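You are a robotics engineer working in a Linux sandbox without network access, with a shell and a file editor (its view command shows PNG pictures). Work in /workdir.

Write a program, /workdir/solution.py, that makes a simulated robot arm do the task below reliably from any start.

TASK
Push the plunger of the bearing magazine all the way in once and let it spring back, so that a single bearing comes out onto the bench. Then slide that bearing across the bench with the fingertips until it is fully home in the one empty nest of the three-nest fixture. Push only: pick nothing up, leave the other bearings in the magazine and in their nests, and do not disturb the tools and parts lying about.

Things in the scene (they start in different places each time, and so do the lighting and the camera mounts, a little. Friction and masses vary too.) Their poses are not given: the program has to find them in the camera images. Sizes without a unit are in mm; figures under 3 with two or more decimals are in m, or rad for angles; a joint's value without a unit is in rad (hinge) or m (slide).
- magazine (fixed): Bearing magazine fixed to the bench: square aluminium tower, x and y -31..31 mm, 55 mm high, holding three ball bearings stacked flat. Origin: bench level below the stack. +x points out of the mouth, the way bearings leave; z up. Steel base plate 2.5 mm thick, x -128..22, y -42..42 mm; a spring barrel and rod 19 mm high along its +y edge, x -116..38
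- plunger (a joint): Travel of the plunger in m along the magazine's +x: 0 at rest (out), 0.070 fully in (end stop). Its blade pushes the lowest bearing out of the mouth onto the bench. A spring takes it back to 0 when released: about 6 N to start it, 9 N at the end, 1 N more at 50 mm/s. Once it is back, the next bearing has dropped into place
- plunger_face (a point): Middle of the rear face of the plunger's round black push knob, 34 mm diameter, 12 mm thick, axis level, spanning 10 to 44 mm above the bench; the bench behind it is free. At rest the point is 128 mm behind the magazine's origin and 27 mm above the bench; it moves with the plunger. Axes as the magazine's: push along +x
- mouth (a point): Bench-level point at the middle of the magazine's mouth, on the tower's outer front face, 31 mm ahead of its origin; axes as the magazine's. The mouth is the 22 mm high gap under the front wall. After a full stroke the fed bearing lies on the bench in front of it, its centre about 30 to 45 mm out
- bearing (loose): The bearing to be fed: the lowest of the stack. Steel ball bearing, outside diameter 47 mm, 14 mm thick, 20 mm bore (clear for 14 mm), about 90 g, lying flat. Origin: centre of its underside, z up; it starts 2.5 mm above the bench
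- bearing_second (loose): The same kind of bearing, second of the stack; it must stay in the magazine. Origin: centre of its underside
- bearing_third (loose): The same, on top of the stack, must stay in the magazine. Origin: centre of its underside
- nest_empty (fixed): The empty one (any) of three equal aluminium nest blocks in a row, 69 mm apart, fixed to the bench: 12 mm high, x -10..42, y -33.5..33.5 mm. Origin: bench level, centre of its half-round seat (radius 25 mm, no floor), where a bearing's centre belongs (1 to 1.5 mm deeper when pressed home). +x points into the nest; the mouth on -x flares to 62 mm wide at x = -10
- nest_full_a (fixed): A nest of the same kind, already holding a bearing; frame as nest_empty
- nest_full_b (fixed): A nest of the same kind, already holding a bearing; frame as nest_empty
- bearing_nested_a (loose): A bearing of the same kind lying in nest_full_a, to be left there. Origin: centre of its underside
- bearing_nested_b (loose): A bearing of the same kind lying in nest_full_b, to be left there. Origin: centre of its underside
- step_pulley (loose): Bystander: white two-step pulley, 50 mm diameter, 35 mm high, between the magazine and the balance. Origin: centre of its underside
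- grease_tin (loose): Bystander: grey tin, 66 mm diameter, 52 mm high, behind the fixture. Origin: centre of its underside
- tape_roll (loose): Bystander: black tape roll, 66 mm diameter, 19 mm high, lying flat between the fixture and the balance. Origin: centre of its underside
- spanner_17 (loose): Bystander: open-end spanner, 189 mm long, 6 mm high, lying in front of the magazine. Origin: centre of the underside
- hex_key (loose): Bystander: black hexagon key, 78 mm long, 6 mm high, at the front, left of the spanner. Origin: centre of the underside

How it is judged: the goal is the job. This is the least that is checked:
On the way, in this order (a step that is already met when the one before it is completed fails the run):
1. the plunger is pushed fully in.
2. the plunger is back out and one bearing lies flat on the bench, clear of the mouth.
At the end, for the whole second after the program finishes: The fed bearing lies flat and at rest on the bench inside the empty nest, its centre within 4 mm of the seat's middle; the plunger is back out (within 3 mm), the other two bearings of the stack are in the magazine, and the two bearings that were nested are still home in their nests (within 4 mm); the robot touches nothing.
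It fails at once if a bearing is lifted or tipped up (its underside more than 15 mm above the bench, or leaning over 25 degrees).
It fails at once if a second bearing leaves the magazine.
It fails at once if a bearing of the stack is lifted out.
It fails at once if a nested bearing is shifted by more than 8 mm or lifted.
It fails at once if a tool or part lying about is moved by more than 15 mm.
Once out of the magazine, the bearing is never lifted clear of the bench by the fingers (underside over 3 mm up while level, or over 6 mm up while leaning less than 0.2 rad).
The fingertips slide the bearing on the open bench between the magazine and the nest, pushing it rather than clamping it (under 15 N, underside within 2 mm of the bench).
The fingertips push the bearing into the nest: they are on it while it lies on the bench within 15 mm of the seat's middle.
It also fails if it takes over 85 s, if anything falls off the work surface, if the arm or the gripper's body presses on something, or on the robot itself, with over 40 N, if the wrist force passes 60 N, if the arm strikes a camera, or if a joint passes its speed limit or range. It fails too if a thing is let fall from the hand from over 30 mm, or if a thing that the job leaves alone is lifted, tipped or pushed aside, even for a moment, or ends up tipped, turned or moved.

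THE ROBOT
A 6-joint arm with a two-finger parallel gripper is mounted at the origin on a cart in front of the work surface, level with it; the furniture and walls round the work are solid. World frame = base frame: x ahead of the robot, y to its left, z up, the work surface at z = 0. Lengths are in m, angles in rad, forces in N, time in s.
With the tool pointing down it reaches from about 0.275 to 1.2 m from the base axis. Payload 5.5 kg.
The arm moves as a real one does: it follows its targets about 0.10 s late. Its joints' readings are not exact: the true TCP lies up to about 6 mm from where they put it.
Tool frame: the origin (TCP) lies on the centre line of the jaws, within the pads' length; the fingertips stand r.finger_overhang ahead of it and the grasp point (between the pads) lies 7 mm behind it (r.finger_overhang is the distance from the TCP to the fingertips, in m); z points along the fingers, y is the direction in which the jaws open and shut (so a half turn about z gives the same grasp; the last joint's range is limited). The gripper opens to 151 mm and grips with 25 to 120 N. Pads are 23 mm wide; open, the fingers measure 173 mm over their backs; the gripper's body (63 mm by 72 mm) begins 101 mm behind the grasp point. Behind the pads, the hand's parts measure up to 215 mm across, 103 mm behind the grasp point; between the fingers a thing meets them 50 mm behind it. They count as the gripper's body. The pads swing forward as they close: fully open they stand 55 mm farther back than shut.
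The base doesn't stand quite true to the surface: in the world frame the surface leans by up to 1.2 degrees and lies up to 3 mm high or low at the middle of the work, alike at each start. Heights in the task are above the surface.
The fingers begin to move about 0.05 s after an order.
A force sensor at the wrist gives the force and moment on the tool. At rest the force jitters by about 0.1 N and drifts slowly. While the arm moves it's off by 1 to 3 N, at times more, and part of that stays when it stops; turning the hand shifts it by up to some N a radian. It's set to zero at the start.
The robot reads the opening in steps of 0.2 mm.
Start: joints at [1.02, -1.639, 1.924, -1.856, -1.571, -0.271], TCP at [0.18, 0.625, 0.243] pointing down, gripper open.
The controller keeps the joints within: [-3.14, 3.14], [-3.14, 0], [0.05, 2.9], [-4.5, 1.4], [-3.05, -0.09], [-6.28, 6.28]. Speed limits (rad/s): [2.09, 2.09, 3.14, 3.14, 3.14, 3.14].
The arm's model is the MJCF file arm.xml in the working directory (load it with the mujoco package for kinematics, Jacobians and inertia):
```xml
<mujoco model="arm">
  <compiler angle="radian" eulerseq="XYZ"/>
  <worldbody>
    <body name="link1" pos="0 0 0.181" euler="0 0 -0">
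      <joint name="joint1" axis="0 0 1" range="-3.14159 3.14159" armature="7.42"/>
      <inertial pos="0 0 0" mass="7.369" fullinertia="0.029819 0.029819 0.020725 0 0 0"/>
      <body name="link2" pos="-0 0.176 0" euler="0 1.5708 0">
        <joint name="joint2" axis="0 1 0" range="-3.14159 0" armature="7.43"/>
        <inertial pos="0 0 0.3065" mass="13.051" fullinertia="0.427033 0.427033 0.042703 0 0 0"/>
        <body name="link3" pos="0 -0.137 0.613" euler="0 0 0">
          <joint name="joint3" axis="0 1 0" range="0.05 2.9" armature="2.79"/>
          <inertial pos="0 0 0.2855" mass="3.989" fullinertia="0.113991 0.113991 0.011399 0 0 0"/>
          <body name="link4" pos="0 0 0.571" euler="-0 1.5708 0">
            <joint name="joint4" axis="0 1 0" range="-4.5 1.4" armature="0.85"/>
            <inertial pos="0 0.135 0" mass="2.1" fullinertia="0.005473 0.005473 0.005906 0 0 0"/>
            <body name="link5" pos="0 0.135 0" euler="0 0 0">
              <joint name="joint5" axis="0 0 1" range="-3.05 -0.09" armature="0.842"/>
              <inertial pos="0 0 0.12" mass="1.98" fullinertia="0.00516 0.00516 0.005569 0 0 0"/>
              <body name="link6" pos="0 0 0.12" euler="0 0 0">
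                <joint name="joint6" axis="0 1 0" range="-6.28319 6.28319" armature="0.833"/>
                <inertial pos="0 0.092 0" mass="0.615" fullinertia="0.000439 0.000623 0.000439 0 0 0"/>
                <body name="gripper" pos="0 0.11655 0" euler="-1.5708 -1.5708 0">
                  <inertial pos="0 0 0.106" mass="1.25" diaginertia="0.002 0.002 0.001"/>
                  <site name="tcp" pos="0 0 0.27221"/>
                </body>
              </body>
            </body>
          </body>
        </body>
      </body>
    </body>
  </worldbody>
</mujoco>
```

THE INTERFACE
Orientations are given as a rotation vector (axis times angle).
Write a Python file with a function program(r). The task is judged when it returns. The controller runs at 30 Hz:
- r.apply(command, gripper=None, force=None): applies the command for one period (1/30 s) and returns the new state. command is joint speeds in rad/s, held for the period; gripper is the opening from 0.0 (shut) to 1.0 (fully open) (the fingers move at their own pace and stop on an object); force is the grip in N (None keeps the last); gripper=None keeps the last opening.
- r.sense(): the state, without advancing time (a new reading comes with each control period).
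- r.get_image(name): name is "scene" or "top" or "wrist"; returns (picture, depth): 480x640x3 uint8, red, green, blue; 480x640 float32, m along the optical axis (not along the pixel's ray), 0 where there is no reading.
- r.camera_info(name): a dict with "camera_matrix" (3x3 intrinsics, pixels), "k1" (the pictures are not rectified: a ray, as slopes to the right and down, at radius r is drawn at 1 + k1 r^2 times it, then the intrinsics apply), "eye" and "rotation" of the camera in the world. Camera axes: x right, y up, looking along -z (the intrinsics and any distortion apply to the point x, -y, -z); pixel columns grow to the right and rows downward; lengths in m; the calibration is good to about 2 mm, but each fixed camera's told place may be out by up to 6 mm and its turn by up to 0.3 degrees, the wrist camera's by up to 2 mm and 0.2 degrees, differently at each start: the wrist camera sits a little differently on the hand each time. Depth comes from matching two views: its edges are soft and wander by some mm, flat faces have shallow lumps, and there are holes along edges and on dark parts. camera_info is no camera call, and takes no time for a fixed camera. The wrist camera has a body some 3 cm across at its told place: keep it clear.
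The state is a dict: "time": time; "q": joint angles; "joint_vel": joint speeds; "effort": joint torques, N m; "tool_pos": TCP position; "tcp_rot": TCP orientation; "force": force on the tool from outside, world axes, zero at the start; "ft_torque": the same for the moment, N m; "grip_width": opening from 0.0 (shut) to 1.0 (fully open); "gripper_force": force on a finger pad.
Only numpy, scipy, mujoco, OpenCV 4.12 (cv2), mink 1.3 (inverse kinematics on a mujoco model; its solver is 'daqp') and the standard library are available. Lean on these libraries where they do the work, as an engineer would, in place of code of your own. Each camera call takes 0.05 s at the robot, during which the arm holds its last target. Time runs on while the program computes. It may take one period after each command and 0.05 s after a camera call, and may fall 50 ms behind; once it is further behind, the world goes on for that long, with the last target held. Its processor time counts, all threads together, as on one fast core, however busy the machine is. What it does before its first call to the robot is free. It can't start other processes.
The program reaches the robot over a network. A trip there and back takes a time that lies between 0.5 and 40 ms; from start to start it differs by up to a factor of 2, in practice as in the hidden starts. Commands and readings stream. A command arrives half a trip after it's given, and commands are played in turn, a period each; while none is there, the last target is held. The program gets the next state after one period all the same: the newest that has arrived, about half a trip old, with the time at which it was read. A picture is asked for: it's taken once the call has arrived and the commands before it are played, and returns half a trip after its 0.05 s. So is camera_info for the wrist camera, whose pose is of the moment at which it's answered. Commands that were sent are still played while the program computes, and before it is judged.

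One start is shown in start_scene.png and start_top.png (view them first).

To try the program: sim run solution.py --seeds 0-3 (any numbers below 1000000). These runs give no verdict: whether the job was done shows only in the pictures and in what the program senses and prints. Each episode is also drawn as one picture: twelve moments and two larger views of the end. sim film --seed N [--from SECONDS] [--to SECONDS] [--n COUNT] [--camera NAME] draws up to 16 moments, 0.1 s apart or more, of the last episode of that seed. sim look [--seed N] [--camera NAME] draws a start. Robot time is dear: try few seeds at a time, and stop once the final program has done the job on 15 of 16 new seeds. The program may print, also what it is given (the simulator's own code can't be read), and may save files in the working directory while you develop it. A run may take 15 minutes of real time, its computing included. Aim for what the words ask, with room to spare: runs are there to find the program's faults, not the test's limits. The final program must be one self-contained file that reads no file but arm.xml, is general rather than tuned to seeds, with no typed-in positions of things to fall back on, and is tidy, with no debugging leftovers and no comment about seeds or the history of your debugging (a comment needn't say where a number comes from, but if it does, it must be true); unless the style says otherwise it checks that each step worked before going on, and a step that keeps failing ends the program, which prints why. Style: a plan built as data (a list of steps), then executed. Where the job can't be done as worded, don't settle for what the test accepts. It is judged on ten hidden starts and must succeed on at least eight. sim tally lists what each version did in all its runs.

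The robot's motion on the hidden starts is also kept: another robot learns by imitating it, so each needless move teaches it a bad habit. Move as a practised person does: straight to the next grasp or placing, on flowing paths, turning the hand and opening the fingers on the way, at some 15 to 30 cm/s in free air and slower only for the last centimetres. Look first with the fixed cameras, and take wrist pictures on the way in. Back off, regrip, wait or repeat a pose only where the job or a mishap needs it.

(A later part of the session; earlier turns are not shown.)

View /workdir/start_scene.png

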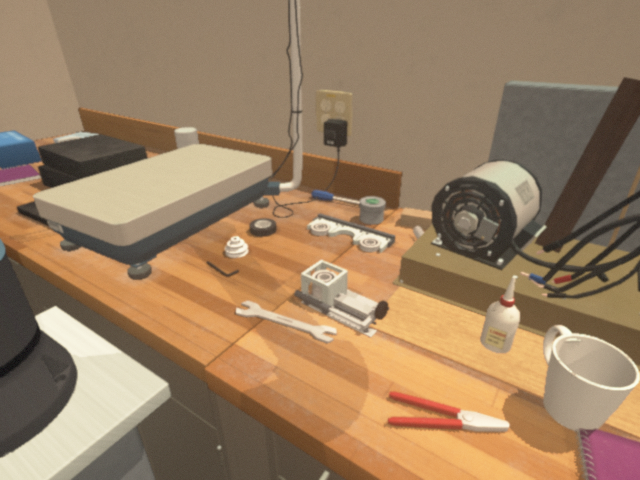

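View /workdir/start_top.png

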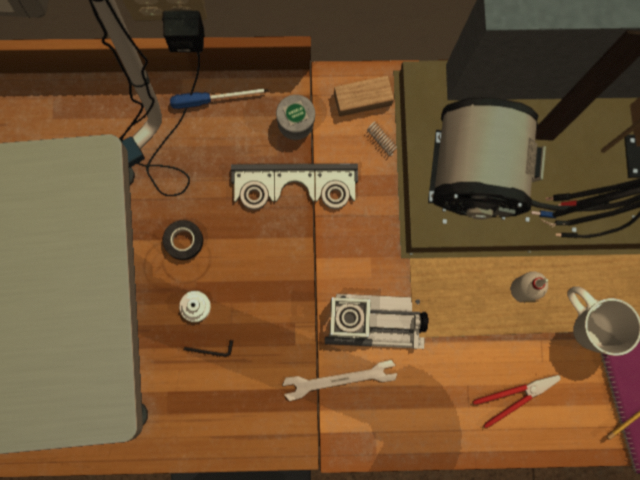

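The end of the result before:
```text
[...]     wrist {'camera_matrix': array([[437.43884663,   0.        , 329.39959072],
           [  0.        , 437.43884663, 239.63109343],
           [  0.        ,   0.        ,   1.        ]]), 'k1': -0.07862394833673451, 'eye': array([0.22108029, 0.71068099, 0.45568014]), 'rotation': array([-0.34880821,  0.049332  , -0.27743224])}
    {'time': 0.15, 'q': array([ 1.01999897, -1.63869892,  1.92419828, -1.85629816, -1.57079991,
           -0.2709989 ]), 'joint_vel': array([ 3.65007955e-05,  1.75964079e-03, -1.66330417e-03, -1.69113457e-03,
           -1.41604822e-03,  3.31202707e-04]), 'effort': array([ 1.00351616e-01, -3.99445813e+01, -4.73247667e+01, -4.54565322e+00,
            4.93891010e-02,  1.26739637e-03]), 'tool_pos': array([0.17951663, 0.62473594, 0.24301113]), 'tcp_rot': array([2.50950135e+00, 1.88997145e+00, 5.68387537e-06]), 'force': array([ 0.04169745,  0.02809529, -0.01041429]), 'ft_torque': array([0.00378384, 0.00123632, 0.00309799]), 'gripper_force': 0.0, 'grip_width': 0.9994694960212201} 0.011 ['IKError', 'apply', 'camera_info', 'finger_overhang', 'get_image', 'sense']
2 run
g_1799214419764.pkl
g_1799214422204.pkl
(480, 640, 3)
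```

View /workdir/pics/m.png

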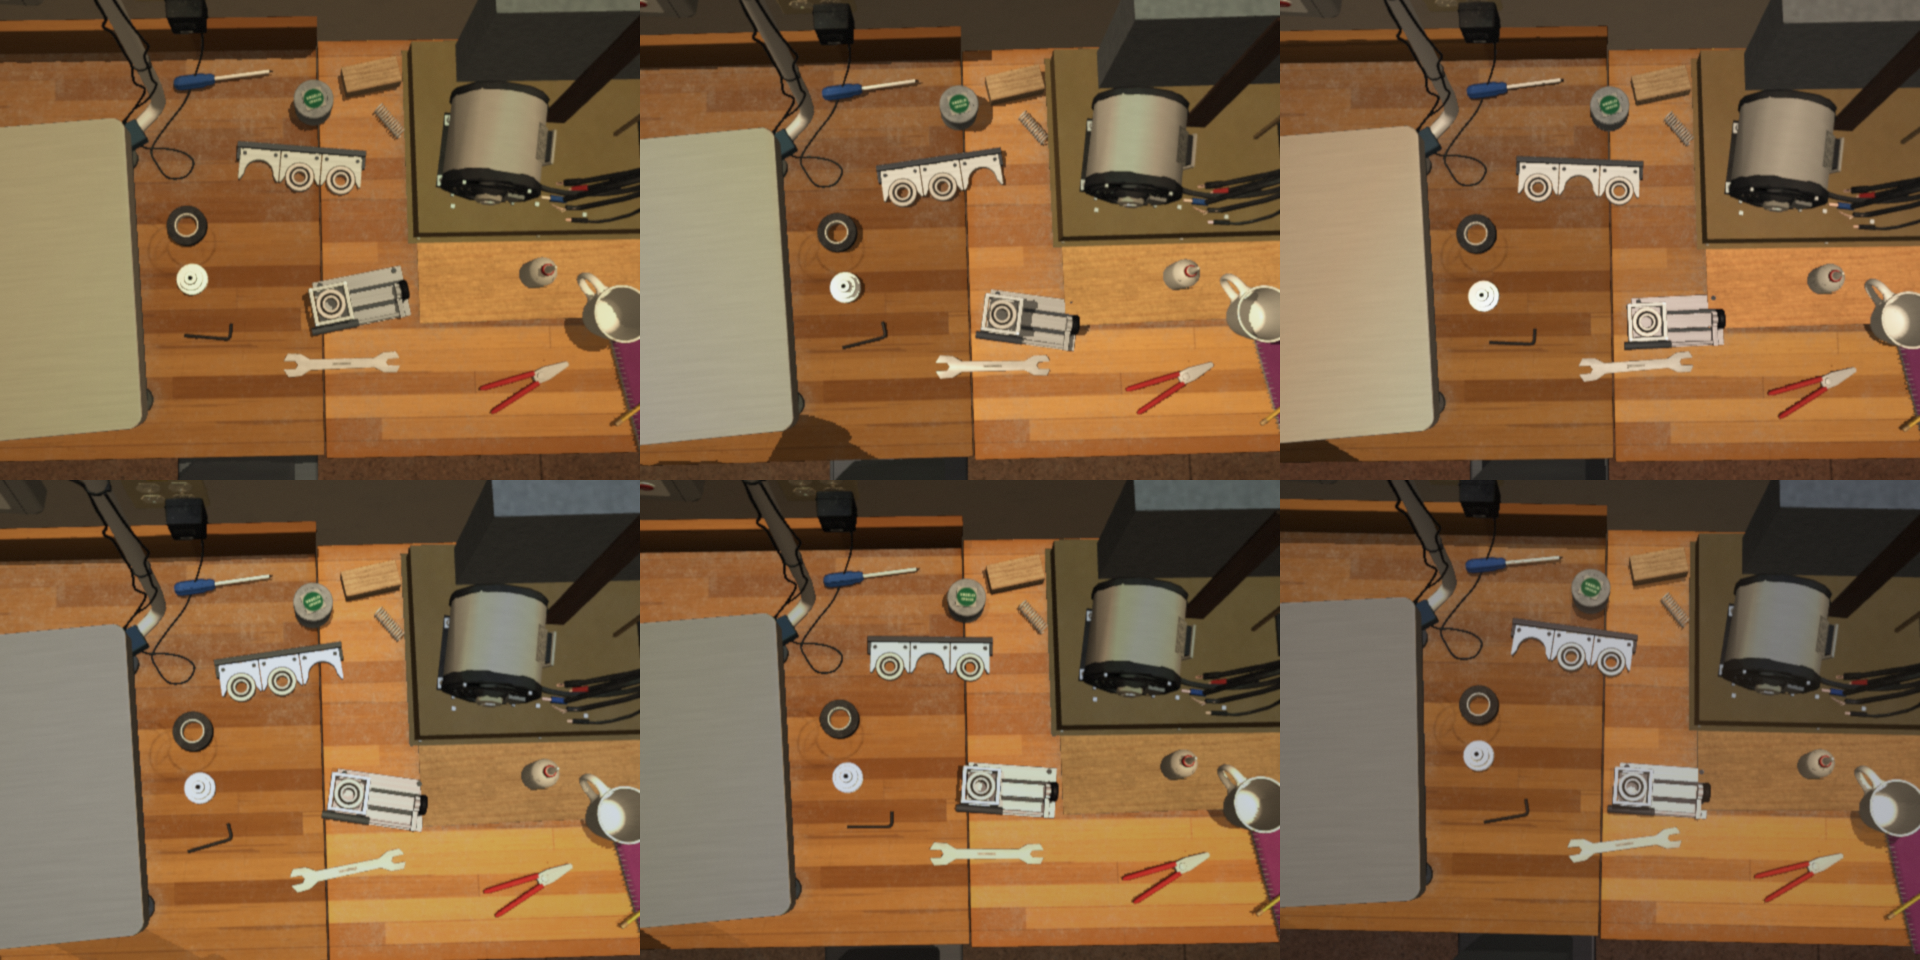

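```bash
cd /workdir; cat > dev/u.py <<'E'
import numpy as np, cv2, pickle, glob
from scipy.spatial.transform import Rotation as Rot
def cloud(dep,ci):
    K=ci['camera_matrix'];v,u=np.mgrid[:480,:640]
    x=(u-K[0,2])/K[0,0];y=(v-K[1,2])/K[1,1];a,b=x,y
    for _ in range(6):
        s=1+ci['k1']*(a*a+b*b);a,b=x/s,y/s
    P=np.stack([a*dep,-b*dep,-dep],-1)
    return P@Rot.from_rotvec(ci['rotation']).as_matrix().T+ci['eye']
def hm(z,dep,lo=-.01,hi=.07):
    c=cv2.applyColorMap(np.clip((z-lo)/(hi-lo)*255,0,255).astype('u1'),cv2.COLORMAP_TURBO);c[dep==0]=0;return c
E
cat > dev/a.py <<'E'
from u import *
d=pickle.load(open(sorted(glob.glob('data/g_*'))[0],'rb'))
(im,dep),ci=d['top'];P=cloud(dep,ci)
a=np.hstack([im[80:420,140:480,::-1],hm(P[...,2],dep)[80:420,140:480]])
a=cv2.resize(a,None,fx=2.8,fy=2.8,interpolation=cv2.INTER_CUBIC)
for v,u in [(315,350),(190,295),(305,195),(240,183),(320,425),(285,532),(200,480),(300,60),(260,260),(260,360),(420,260),(420,400),(50,120),(20,100),(50,620)]: print(v,u,P[v,u].round(3))
(im,dep),ci=d['scene'];P=cloud(dep,ci)
b=np.hstack([im[...,::-1],hm(P[...,2],dep),d['wrist'][0][0][...,::-1]])
cv2.imwrite('pics/a.png',a);cv2.imwrite('pics/b.png',b)
E
python dev/a.py
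```

View /workdir/pics/a.png

View /workdir/pics/b.png

```text
315 350 [ 0.418 -0.216  0.034]
190 295 [ 0.629 -0.132  0.005]
305 195 [ 0.441  0.036 -0.002]
240 183 [0.548 0.055 0.007]
320 425 [ 0.409 -0.341  0.004]
285 532 [ 0.461 -0.514  0.028]
200 480 [ 0.583 -0.411  0.135]
300 60 [0.444 0.22  0.126]
260 260 [ 0.513 -0.072 -0.002]
260 360 [ 0.511 -0.239 -0.011]
420 260 [ 0.252 -0.068 -0.011]
420 400 [ 0.248 -0.296 -0.009]
50 120 [ 0.363 -0.129  1.342]
20 100 [ 0.363 -0.129  1.342]
50 620 [ 0.757 -0.573  0.293]
```

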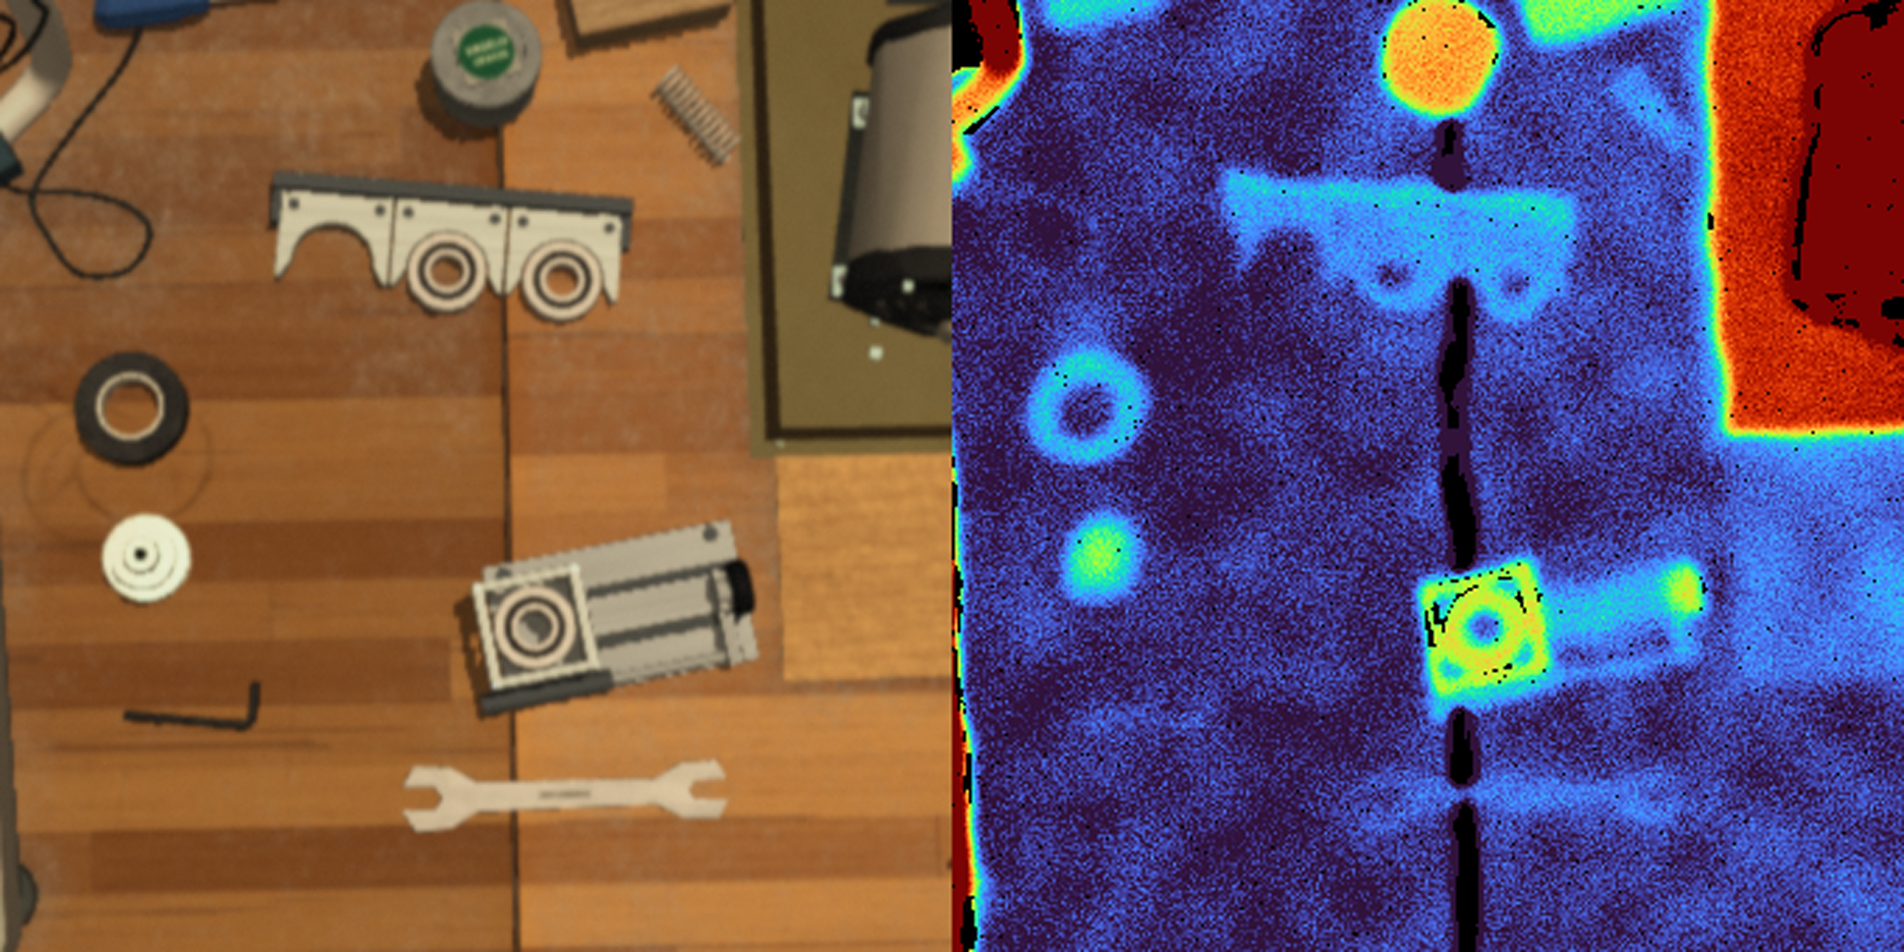

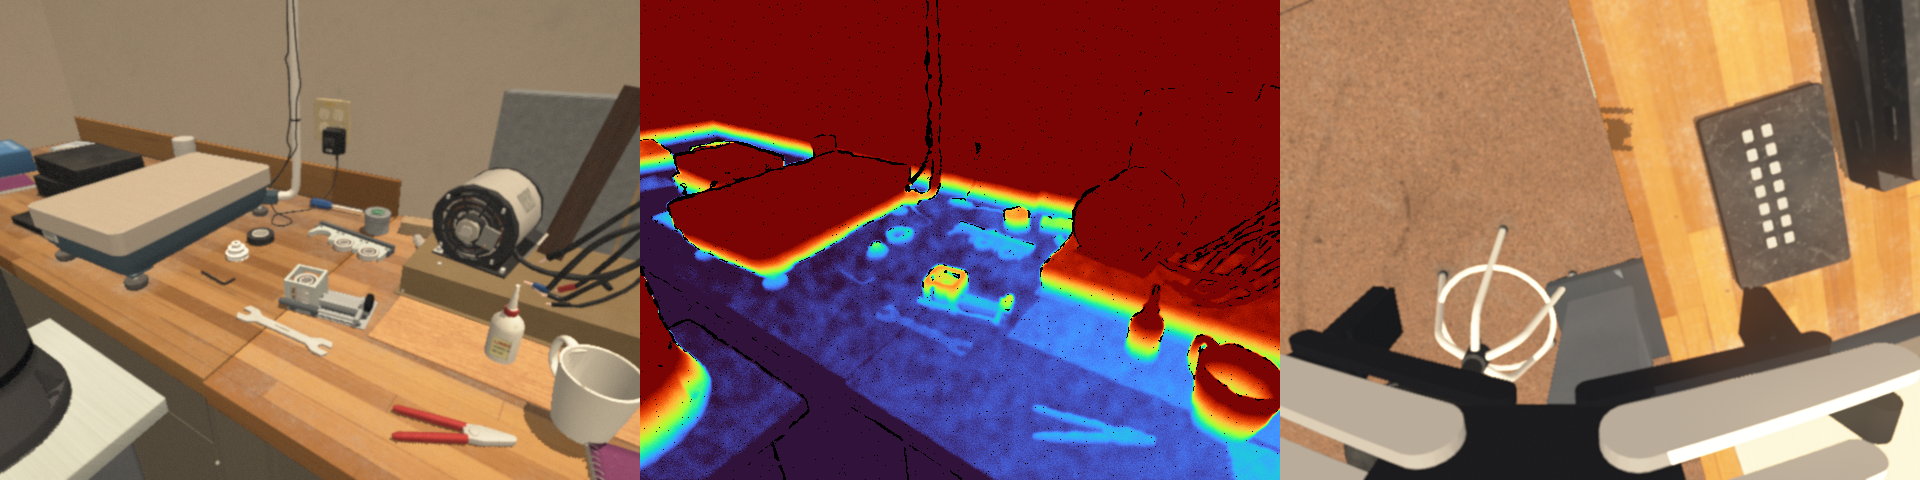

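```bash
cd /workdir; cat > dev/core.py <<'E'
import cv2, mink, mujoco, numpy as np
from scipy.spatial.transform import Rotation
from scipy.interpolate import CubicSpline
DT=1/30
def rot2(a): return np.array([[np.cos(a),-np.sin(a)],[np.sin(a),np.cos(a)]])
class View:
    def __init__(s,pic,info):
        s.rgb,s.depth=pic; s.K=info['camera_matrix']; s.k1=info['k1']; s.eye=np.array(info['eye']); s.R=Rotation.from_rotvec(info['rotation']).as_matrix()@np.diag([1,-1,-1])
    def project(s,P):
        c=(P-s.eye)@s.R; xy=c[...,:2]/c[...,2:]
        xy=xy*(1+s.k1*(xy**2).sum(-1,keepdims=True))
        return (xy*np.diag(s.K)[:2]+s.K[:2,2]).astype('f4')
    def cloud(s,step):
        v,u=np.mgrid[0:480:step,0:640:step]; d=s.depth[v,u]; ok=d>0
        xy=cv2.undistortPoints(np.c_[u[ok],v[ok]].astype('f4')[:,None],s.K,np.array([s.k1,0,0,0]))[:,0]
        return (np.c_[xy,np.ones(len(xy))]*d[ok][:,None])@s.R.T+s.eye
def fit_plane(P):
    A=np.c_[P[:,:2],np.ones(len(P))]; c=np.zeros(3)
    for tol in (.02,.012,.008,.006,.005):
        k=abs(P[:,2]-A@c)<tol; c=np.linalg.lstsq(A[k],P[k,2],rcond=None)[0]
    return c
def mag_h(x,y):
    h=np.zeros_like(x)
    h[(x>-.128)&(x<.022)&(abs(y)<.042)]=.0025
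    h[(x>-.116)&(x<-.031)&(abs(y)<.018)]=.014
    h[(x>-.116)&(x<.038)&(y>.031)&(y<.042)]=.015
    h[(x>-.128)&(x<-.116)&(abs(y)<.017)]=.04
    h[(abs(x)<.031)&(abs(y)<.031)]=.046
    h[np.hypot(x,y)<.01]=.02
    return h
def fix_h(x,y):
    h=np.zeros_like(x)
    h[(x>-.01)&(x<.052)&(abs(y)<.1025)]=.013
    return h
def coarse(view):
    P=view.cloud(1); pl=fit_plane(P[::23]); h=P[:,2]-P[:,:2]@pl[:2]-pl[2]
    cell=.004; lo=np.percentile(P[abs(h)<.01,:2],.1,axis=0); n=((np.percentile(P[abs(h)<.01,:2],99.9,axis=0)-lo)/cell).astype(int)
    ij=np.round((P[:,:2]-lo)/cell).astype(int); k=(ij>=0).all(1)&(ij<n).all(1); f=ij[k,0]*n[1]+ij[k,1]
    cnt=np.bincount(f,minlength=n.prod()); H=(np.bincount(f,np.clip(h[k],-.005,.07),n.prod())/np.maximum(cnt,1)).reshape(n).astype('f4')
    out=[]
    for fn,box in((mag_h,(-.145,.055,-.055,.055)),(fix_h,(-.045,.065,-.12,.12))):
        g=np.arange(-38,39)*cell; G=np.stack(np.meshgrid(g,g,indexing='ij'),-1); res=[]
        for a in np.radians(np.arange(0,360,5)):
            L=G@rot2(a); x,y=L[...,0],L[...,1]; m=((x>box[0])&(x<box[1])&(y>box[2])&(y<box[3])).astype('f4')
            s=cv2.matchTemplate(np.pad(H,38),fn(x,y).astype('f4'),cv2.TM_SQDIFF,mask=m)/m.sum(); i=np.unravel_index(s.argmin(),s.shape)
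            res.append((s[i]**.5,*(lo+np.array(i)*cell),a))
        out.append(np.array(min(res)))
    return pl,out
class Arm:
    def __init__(s):
        s.m=mujoco.MjModel.from_xml_path('arm.xml'); s.c=mink.Configuration(s.m); s.t=mink.FrameTask('tcp','site',1,1)
    def ik(s,p):
        R=Rotation.from_euler('xz',[np.pi,p[3]]).as_matrix()
        s.t.set_target(mink.SE3.from_rotation_and_translation(mink.SO3.from_matrix(R),p[:3]))
        for _ in range(2): s.c.integrate_inplace(mink.solve_ik(s.c,[s.t],1,'daqp',1e-9),1)
        return s.c.q.copy()
E
cat > dev/a.py <<'E'
from u import *
from core import *
import time
for f in sorted(glob.glob('data/g_*')):
    d=pickle.load(open(f,'rb'));t=time.process_time()
    print(coarse(View(*d['top'])),time.process_time()-t)
E
python dev/a.py
```

```text
(array([ 0.00460298, -0.01154541, -0.00975621]), [array([ 0.00854812,  0.43711129, -0.18291969,  1.74532925]), array([ 0.00507839,  0.69711129, -0.14291969,  3.05432619])]) 1.428497055
(array([ 0.00623455, -0.01638469, -0.00649292]), [array([ 0.00834519,  0.44737619, -0.23188334,  1.3962634 ]), array([ 0.00488787,  0.67137619, -0.11988334,  3.31612558])]) 1.1774258930000001
```

```bash
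cd /workdir; cat dev/core.py > dev/e1.py; cat >> dev/e1.py <<'E'
import pickle,time
def program(r):
    A=Arm(); s=r.sense(); q=np.array(s['q']); A.c.update(q); D={'log':[]}
    x=Rotation.from_rotvec(s['tcp_rot']).as_matrix()[:,0]; cur=np.r_[s['tool_pos'],np.arctan2(x[1],x[0])]
    def snap(k,n): D[k]=(r.get_image(n),r.camera_info(n),r.sense())
    def step(p,g=None):
        nonlocal q,cur
        qn=A.ik(p); s=r.apply((qn-q)/DT,gripper=g); q=qn; cur=p; D['log'].append(np.r_[s['time'],p,s['tool_pos'],s['force']]); return s
    def go(pts,T,g=None,w=8):
        W=np.array([cur]+pts); u=np.r_[0,np.cumsum(np.linalg.norm(np.diff(W,axis=0)*[1,1,1,.1],axis=1))]; sp=CubicSpline(u/u[-1],W,bc_type='natural')
        for t in np.arange(1,int(T*30)+1)/int(T*30): step(sp(t**3*(10-15*t+6*t*t)),g)
        for _ in range(w): step(cur)
    snap('top','top'); snap('scene','scene')
    pl,(m,f)=coarse(View(*D['top'][:2])); a=m[3]; ex=np.array([np.cos(a),np.sin(a)])
    M=lambda x,y,z,yaw=a: np.r_[m[1:3]+rot2(a)@[x,y],z,yaw]
    go([np.array([.42,.15,.24,a]),M(-.06,0,.14)],4,0.); snap('w0','wrist')
    go([M(-.155,0,.09)],1); snap('w1','wrist')
    P=View(*D['w1'][:2]).cloud(4); P=P[np.linalg.norm(P[:,:2]-m[1:3],axis=1)<.12]; pw=fit_plane(P); print(pl,pw)
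    z=M(-.12,0,0)[:2]@pw[:2]+pw[2]+.011+.02
    go([M(-.155,0,z)],1); snap('w2','wrist'); snap('s2','scene')
    f0=r.sense()['force']; xx=-.155
    while xx<-.05:
        xx+=(.04 if xx<-.085 else .01)*DT; s=step(M(xx,0,z))
        if -(s['force']-f0)[:2]@ex>16: break
    print(xx)
    for _ in range(8): step(cur)
    snap('w3','wrist'); snap('s3','scene')
    go([M(-.15,0,z)],1.2,w=0); go([M(-.15,0,.1)],.7,w=0)
    go([M(.067,.045,.09,a-np.pi/2)],2,g=.16); snap('w4','wrist'); snap('s4','scene')
    go([np.r_[f[1]-.14,f[2],.04,0]],1.5); snap('w5','wrist'); snap('s5','scene'); snap('t5','top')
    pickle.dump(D,open('data/e_%d.pkl'%(time.time()*1000),'wb'))
E
sim run dev/e1.py --seeds 2-3
```

```text
seed 2: ran (18.92 s, 1.25 s of it while the program computed)
  peaks (forces smoothed over 0.04 s; joint_speed as a share of its limit): {'wrist_N': 32.7, 'joint_speed': 0.54}
  printed:
    [ 0.00835928 -0.01416758  0.00196659] [-0.01431041 -0.03074602 -0.00272188]
    -0.07499999999999986
seed 3: ran (19.28 s, 0.65 s of it while the program computed)
  peaks (forces smoothed over 0.04 s; joint_speed as a share of its limit): {'wrist_N': 31.23, 'joint_speed': 0.51}
  printed:
    [ 0.00600569 -0.01932643 -0.00218826] [-0.01014674 -0.0308798  -0.00405575]
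    -0.06533333333333305
seed 2 drawn, picture: /workdir/pics/film_4_2.png
seed 3 drawn, picture: /workdir/pics/film_4_3.png
2 run
```

```bash
cd /workdir; cat > dev/a.py <<'E'
from u import *
np.set_printoptions(precision=4,suppress=True,linewidth=150)
for j,f in enumerate(sorted(glob.glob('data/e_*'))):
    d=pickle.load(open(f,'rb'))
    ims=[d['w%d'%i][0][0][...,::-1] for i in range(6)]
    cv2.imwrite('pics/a%d.png'%j,np.vstack([np.hstack(ims[:3]),np.hstack(ims[3:])]))
    ims=[hm(cloud(d['w%d'%i][0][1],d['w%d'%i][1])[...,2],d['w%d'%i][0][1]) for i in range(6)]
    cv2.imwrite('pics/b%d.png'%j,np.vstack([np.hstack(ims[:3]),np.hstack(ims[3:])]))
    L=np.array(d['log']); print(L[200:330:2][:,[0,2,6,7,8,9,10]])
E
python dev/a.py
```

View /workdir/pics/a0.png

View /workdir/pics/b0.png

View /workdir/pics/film_4_2.png

```text
[[  8.1     -0.3817  -0.3817   0.033    0.1627  -0.1864   0.3874]
 [  8.1667  -0.3817  -0.3817   0.033    0.1143  -0.1904   0.0813]
 [  8.3333  -0.3804  -0.3817   0.033   -0.0891  -0.6525  -0.003 ]
 [  8.4     -0.3778  -0.3806   0.0331   0.3833  -0.5364   0.056 ]
 [  8.4667  -0.3752  -0.3785   0.0331   1.0347  -1.0126   0.0243]
 [  8.5333  -0.3725  -0.3759   0.033    0.8494   0.1215   0.1361]
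 [  8.6     -0.3699  -0.3735   0.0331  -0.7474  -6.8429  -3.2327]
 [  8.6667  -0.3673  -0.3712   0.0332  -0.2032  -7.0835  -6.613 ]
 [  8.7333  -0.3647  -0.3686   0.0332   0.5521  -7.8996  -7.7617]
 [  8.8     -0.362   -0.366    0.0332  -0.3086  -8.4502  -7.3764]
 [  8.8667  -0.3594  -0.3634   0.0331  -0.5433  -8.8792  -7.9606]
 [  8.9333  -0.3568  -0.3608   0.0331  -0.6108  -8.7022  -9.2138]
 [  9.      -0.3542  -0.3582   0.0331  -1.2466  -8.9382  -9.2184]
 [  9.0667  -0.3515  -0.3555   0.0331  -0.0121  -9.7318  -9.8956]
 [  9.1333  -0.3489  -0.3529   0.033   -0.0308  -9.9961 -11.005 ]
 [  9.2     -0.3463  -0.3502   0.033    0.5463  -9.1718 -11.8542]
 [  9.2667  -0.3437  -0.3476   0.033   -0.2095  -9.7717 -11.0685]
 [  9.3333  -0.341   -0.345    0.033    0.1484  -9.7623 -10.6964]
 [  9.4     -0.3384  -0.3424   0.033   -0.3409  -9.1576 -10.297 ]
 [  9.4667  -0.3358  -0.3397   0.033   -0.1103  -9.4868 -10.5673]
 [  9.5333  -0.3331  -0.3371   0.033   -0.1548 -10.0545 -11.2566]
 [  9.6     -0.3305  -0.3345   0.033   -0.2523 -10.8833 -11.3058]
 [  9.6667  -0.3279  -0.3319   0.033   -0.2301  -9.767  -10.9616]
 [  9.7333  -0.3253  -0.3292   0.033   -0.3932 -10.452  -10.9637]
 [  9.8     -0.3226  -0.3266   0.033   -0.4544 -10.6779 -11.9373]
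 [  9.8667  -0.32    -0.324    0.033   -0.9508 -10.0103 -12.2532]
 [  9.9333  -0.3174  -0.3214   0.033   -1.5228 -11.5475 -10.7308]
 [ 10.      -0.3148  -0.3187   0.033   -1.5271 -10.0304 -10.8424]
 [ 10.0667  -0.3121  -0.3161   0.0329  -1.3132 -10.5538 -10.3247]
 [ 10.1333  -0.3115  -0.3137   0.0329  -0.7068 -10.1715 -11.7728]
 [ 10.2     -0.3108  -0.3124   0.0329  -1.2136 -10.262  -11.6286]
 [ 10.2667  -0.3102  -0.3116   0.0329  -0.945  -10.3742 -11.4997]
 [ 10.3333  -0.3095  -0.3109   0.0329  -0.8266 -10.1106 -11.8142]
 [ 10.4     -0.3089  -0.3102   0.0329  -1.3866  -9.9749 -11.2912]
 [ 10.4667  -0.3082  -0.3096   0.0329  -1.2745  -9.9599 -11.5903]
 [ 10.5333  -0.3075  -0.3089   0.0329  -1.1075  -9.8198 -11.9694]
 [ 10.6     -0.3069  -0.3082   0.0329  -1.146  -10.0135 -11.793 ]
 [ 10.6667  -0.3062  -0.3076   0.0329  -0.9727  -9.9713 -11.9003]
 [ 10.7333  -0.3056  -0.3069   0.0329  -1.1183  -9.9747 -11.7172]
 [ 10.8     -0.3049  -0.3063   0.0329  -1.207  -10.2386 -11.6322]
 [ 10.8667  -0.3043  -0.3056   0.0329  -1.1525 -10.4173 -11.8361]
 [ 10.9333  -0.3036  -0.305    0.0329  -1.3132 -10.321  -11.4673]
 [ 11.      -0.3029  -0.3047   0.033   -1.9508 -18.2629 -17.6029]
 [ 11.0667  -0.3029  -0.3046   0.0331  -2.3762 -22.7713 -21.3346]
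 [ 11.1333  -0.3029  -0.3045   0.0331  -2.0993 -23.7725 -22.5966]
 [ 11.2     -0.3029  -0.3045   0.0331  -2.1116 -23.7438 -22.5078]
 [ 11.2667  -0.3029  -0.3045   0.0331  -2.0677 -23.9564 -22.5506]
 [ 11.4333  -0.3031  -0.3046   0.0331  -2.1048 -23.4202 -22.4084]
 [ 11.5     -0.3038  -0.3047   0.0331  -2.1203 -21.7558 -21.2892]
 [ 11.5667  -0.3056  -0.3049   0.033   -1.0472 -13.7693 -15.8065]
 [ 11.6333  -0.3086  -0.3058   0.0329  -1.691   -6.8765  -8.1317]
 [ 11.7     -0.3129  -0.3084   0.0329  -1.6498  -6.1384  -7.2829]
 [ 11.7667  -0.3184  -0.3123   0.033   -1.6824  -5.0578  -5.0666]
 [ 11.8333  -0.325   -0.3174   0.033   -1.8592  -6.1944  -4.1818]
 [ 11.9     -0.3322  -0.3236   0.033   -2.6003  -4.8925  -2.4059]
 [ 11.9667  -0.3399  -0.3306   0.033   -2.2238  -3.3111  -1.1095]
 [ 12.0333  -0.3475  -0.338    0.0331  -2.6786  -4.0544  -1.5647]
 [ 12.1     -0.3548  -0.3456   0.0332  -2.6513  -3.3974  -0.9174]
 [ 12.1667  -0.3613  -0.353    0.0332  -2.0621  -2.864   -1.0602]
 [ 12.2333  -0.3668  -0.3598   0.0334  -1.207   -5.6748   1.7241]
 [ 12.3     -0.3712  -0.3656   0.0334  -3.0036  -4.9298   2.9689]
 [ 12.3667  -0.3742  -0.3704   0.0334  -3.8091  -3.9713   3.1217]
 [ 12.4333  -0.376   -0.3738   0.0334  -2.4552  -4.8224   1.7872]
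 [ 12.5     -0.3767  -0.3754   0.0332   0.1089  -1.0104  -0.3043]
 [ 12.5667  -0.3768  -0.3763   0.0331   0.239   -0.2952  -0.3832]]
[[  7.5583  -0.394   -0.394    0.0337  -0.1599  -0.0449  -0.2808]
 [  7.625   -0.394   -0.394    0.0337  -0.0856  -0.111   -0.3623]
 [  7.7917  -0.3927  -0.394    0.0337  -0.2067  -0.7855  -0.2881]
 [  7.8583  -0.39    -0.3929   0.0337  -0.4784  -1.1973   0.049 ]
 [  7.925   -0.3874  -0.3907   0.0337  -0.5491  -0.3212   0.3818]
 [  7.9917  -0.3847  -0.3882   0.0337  -0.6493  -0.2039   0.0075]
 [  8.0583  -0.3821  -0.3855   0.0337   0.296   -0.3059  -0.1797]
 [  8.125   -0.3794  -0.3829   0.0337   0.0942  -0.543    0.4342]
 [  8.1917  -0.3768  -0.3802   0.0337  -0.333   -0.55    -0.3514]
 [  8.2583  -0.3741  -0.3775   0.0337  -0.4929  -1.0459  -1.4277]
 [  8.325   -0.3714  -0.3755   0.0339   2.2534  -7.5491  -6.0689]
 [  8.3917  -0.3688  -0.3729   0.0339   2.2811  -8.1967  -5.5452]
 [  8.4583  -0.3661  -0.3703   0.034    3.849   -7.8004  -7.2304]
 [  8.525   -0.3635  -0.3677   0.034    4.6079  -8.2262  -6.8816]
 [  8.5917  -0.3608  -0.3651   0.0341   5.0732  -8.3987  -6.5944]
 [  8.6583  -0.3582  -0.3625   0.0341   5.29    -8.0001  -6.7211]
 [  8.725   -0.3555  -0.3599   0.0342   6.2857  -8.5384  -7.1989]
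 [  8.7917  -0.3528  -0.3573   0.0342   6.0406  -8.6303  -6.6618]
 [  8.8583  -0.3502  -0.3546   0.0342   6.5709  -8.8296  -6.883 ]
 [  8.925   -0.3475  -0.352    0.0343   7.5695  -9.3031  -6.372 ]
 [  8.9917  -0.3449  -0.3494   0.0343   8.5537  -9.3957  -6.377 ]
 [  9.0583  -0.3422  -0.3468   0.0343   8.5196  -8.5159  -6.8154]
 [  9.125   -0.3396  -0.3441   0.0344   8.9233  -9.423   -6.7303]
 [  9.1917  -0.3369  -0.3415   0.0344   9.1765  -9.2864  -5.9738]
 [  9.2583  -0.3342  -0.3389   0.0344   9.1143  -9.0776  -6.2965]
 [  9.325   -0.3316  -0.3363   0.0345   9.4038 -10.3006  -6.4506]
 [  9.3917  -0.3289  -0.3336   0.0345   9.5096  -9.4668  -6.2352]
 [  9.4583  -0.3263  -0.331    0.0345  10.6238  -9.6997  -6.2485]
 [  9.525   -0.3236  -0.3283   0.0345  11.2634 -10.036   -6.0752]
 [  9.5917  -0.323   -0.326    0.0346  11.4131  -9.0648  -5.7438]
 [  9.6583  -0.3223  -0.3246   0.0346  11.3589  -8.9443  -5.9494]
 [  9.725   -0.3216  -0.3238   0.0346  11.7201  -9.0532  -6.3237]
 [  9.7917  -0.321   -0.3231   0.0346  11.6066  -8.742   -6.2639]
 [  9.8583  -0.3203  -0.3224   0.0346  12.0512  -9.13    -6.4202]
 [  9.925   -0.3196  -0.3218   0.0346   8.6415  -9.3632  -3.0627]
 [  9.9917  -0.319   -0.3212   0.0346   8.7239  -9.214   -3.7936]
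 [ 10.0583  -0.3183  -0.3206   0.0346   8.9331  -8.7493  -3.4777]
 [ 10.125   -0.3176  -0.3199   0.0346   8.7486  -8.8505  -3.5989]
 [ 10.1917  -0.317   -0.3192   0.0347   9.0914  -9.0696  -3.5062]
 [ 10.2583  -0.3163  -0.3186   0.0347   9.072   -9.6599  -3.1165]
 [ 10.325   -0.3157  -0.3179   0.0347   8.9113  -9.6697  -3.7852]
 [ 10.3917  -0.315   -0.3173   0.0347   9.3278  -8.9552  -3.8816]
 [ 10.4583  -0.3143  -0.3166   0.0347   8.45    -9.4892  -3.6748]
 [ 10.525   -0.3137  -0.3159   0.0347   9.3063  -9.2788  -3.9188]
 [ 10.5917  -0.313   -0.3153   0.0347   9.4694  -9.4215  -3.9675]
 [ 10.6583  -0.3123  -0.3146   0.0347   9.7395  -9.3726  -4.462 ]
 [ 10.725   -0.3117  -0.314    0.0347  10.3959  -9.3741  -4.7249]
 [ 10.7917  -0.311   -0.3133   0.0347   9.7317  -9.2013  -4.4471]
 [ 10.8583  -0.3103  -0.3126   0.0347  10.2203  -9.1794  -4.1647]
 [ 10.925   -0.3097  -0.312    0.0347   9.8733  -9.4605  -3.89  ]
 [ 10.9917  -0.309   -0.3113   0.0347  10.0179  -9.5705  -3.9906]
 [ 11.0583  -0.3083  -0.3106   0.0347  10.0992  -9.2649  -3.9798]
 [ 11.125   -0.3077  -0.31     0.0347  10.487   -9.1815  -4.5494]
 [ 11.1917  -0.307   -0.3093   0.0347  10.4458  -9.2051  -4.1826]
 [ 11.2583  -0.3064  -0.3087   0.0347  10.4609  -9.5808  -4.362 ]
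 [ 11.325   -0.3057  -0.308    0.0347  10.1077  -9.627   -4.4815]
 [ 11.3917  -0.305   -0.3075   0.0348  10.975  -14.5744  -7.562 ]
 [ 11.4583  -0.3047  -0.3073   0.0349  11.9563 -20.497  -13.3723]
 [ 11.525   -0.3047  -0.3073   0.035   12.8095 -22.6777 -16.1468]
 [ 11.5917  -0.3047  -0.3073   0.035   12.9516 -23.2354 -16.7573]
 [ 11.6583  -0.3047  -0.3073   0.035   13.023  -23.1919 -16.6209]
 [ 11.825   -0.3047  -0.3073   0.035   13.0341 -23.1215 -16.6035]
 [ 11.8917  -0.3051  -0.3073   0.035   12.9442 -22.2698 -15.9842]
 [ 11.9583  -0.3065  -0.3075   0.0349  11.7603 -17.1244 -12.2279]
 [ 12.025   -0.3092  -0.308    0.0347   8.3613  -6.9919  -2.492 ]]
```

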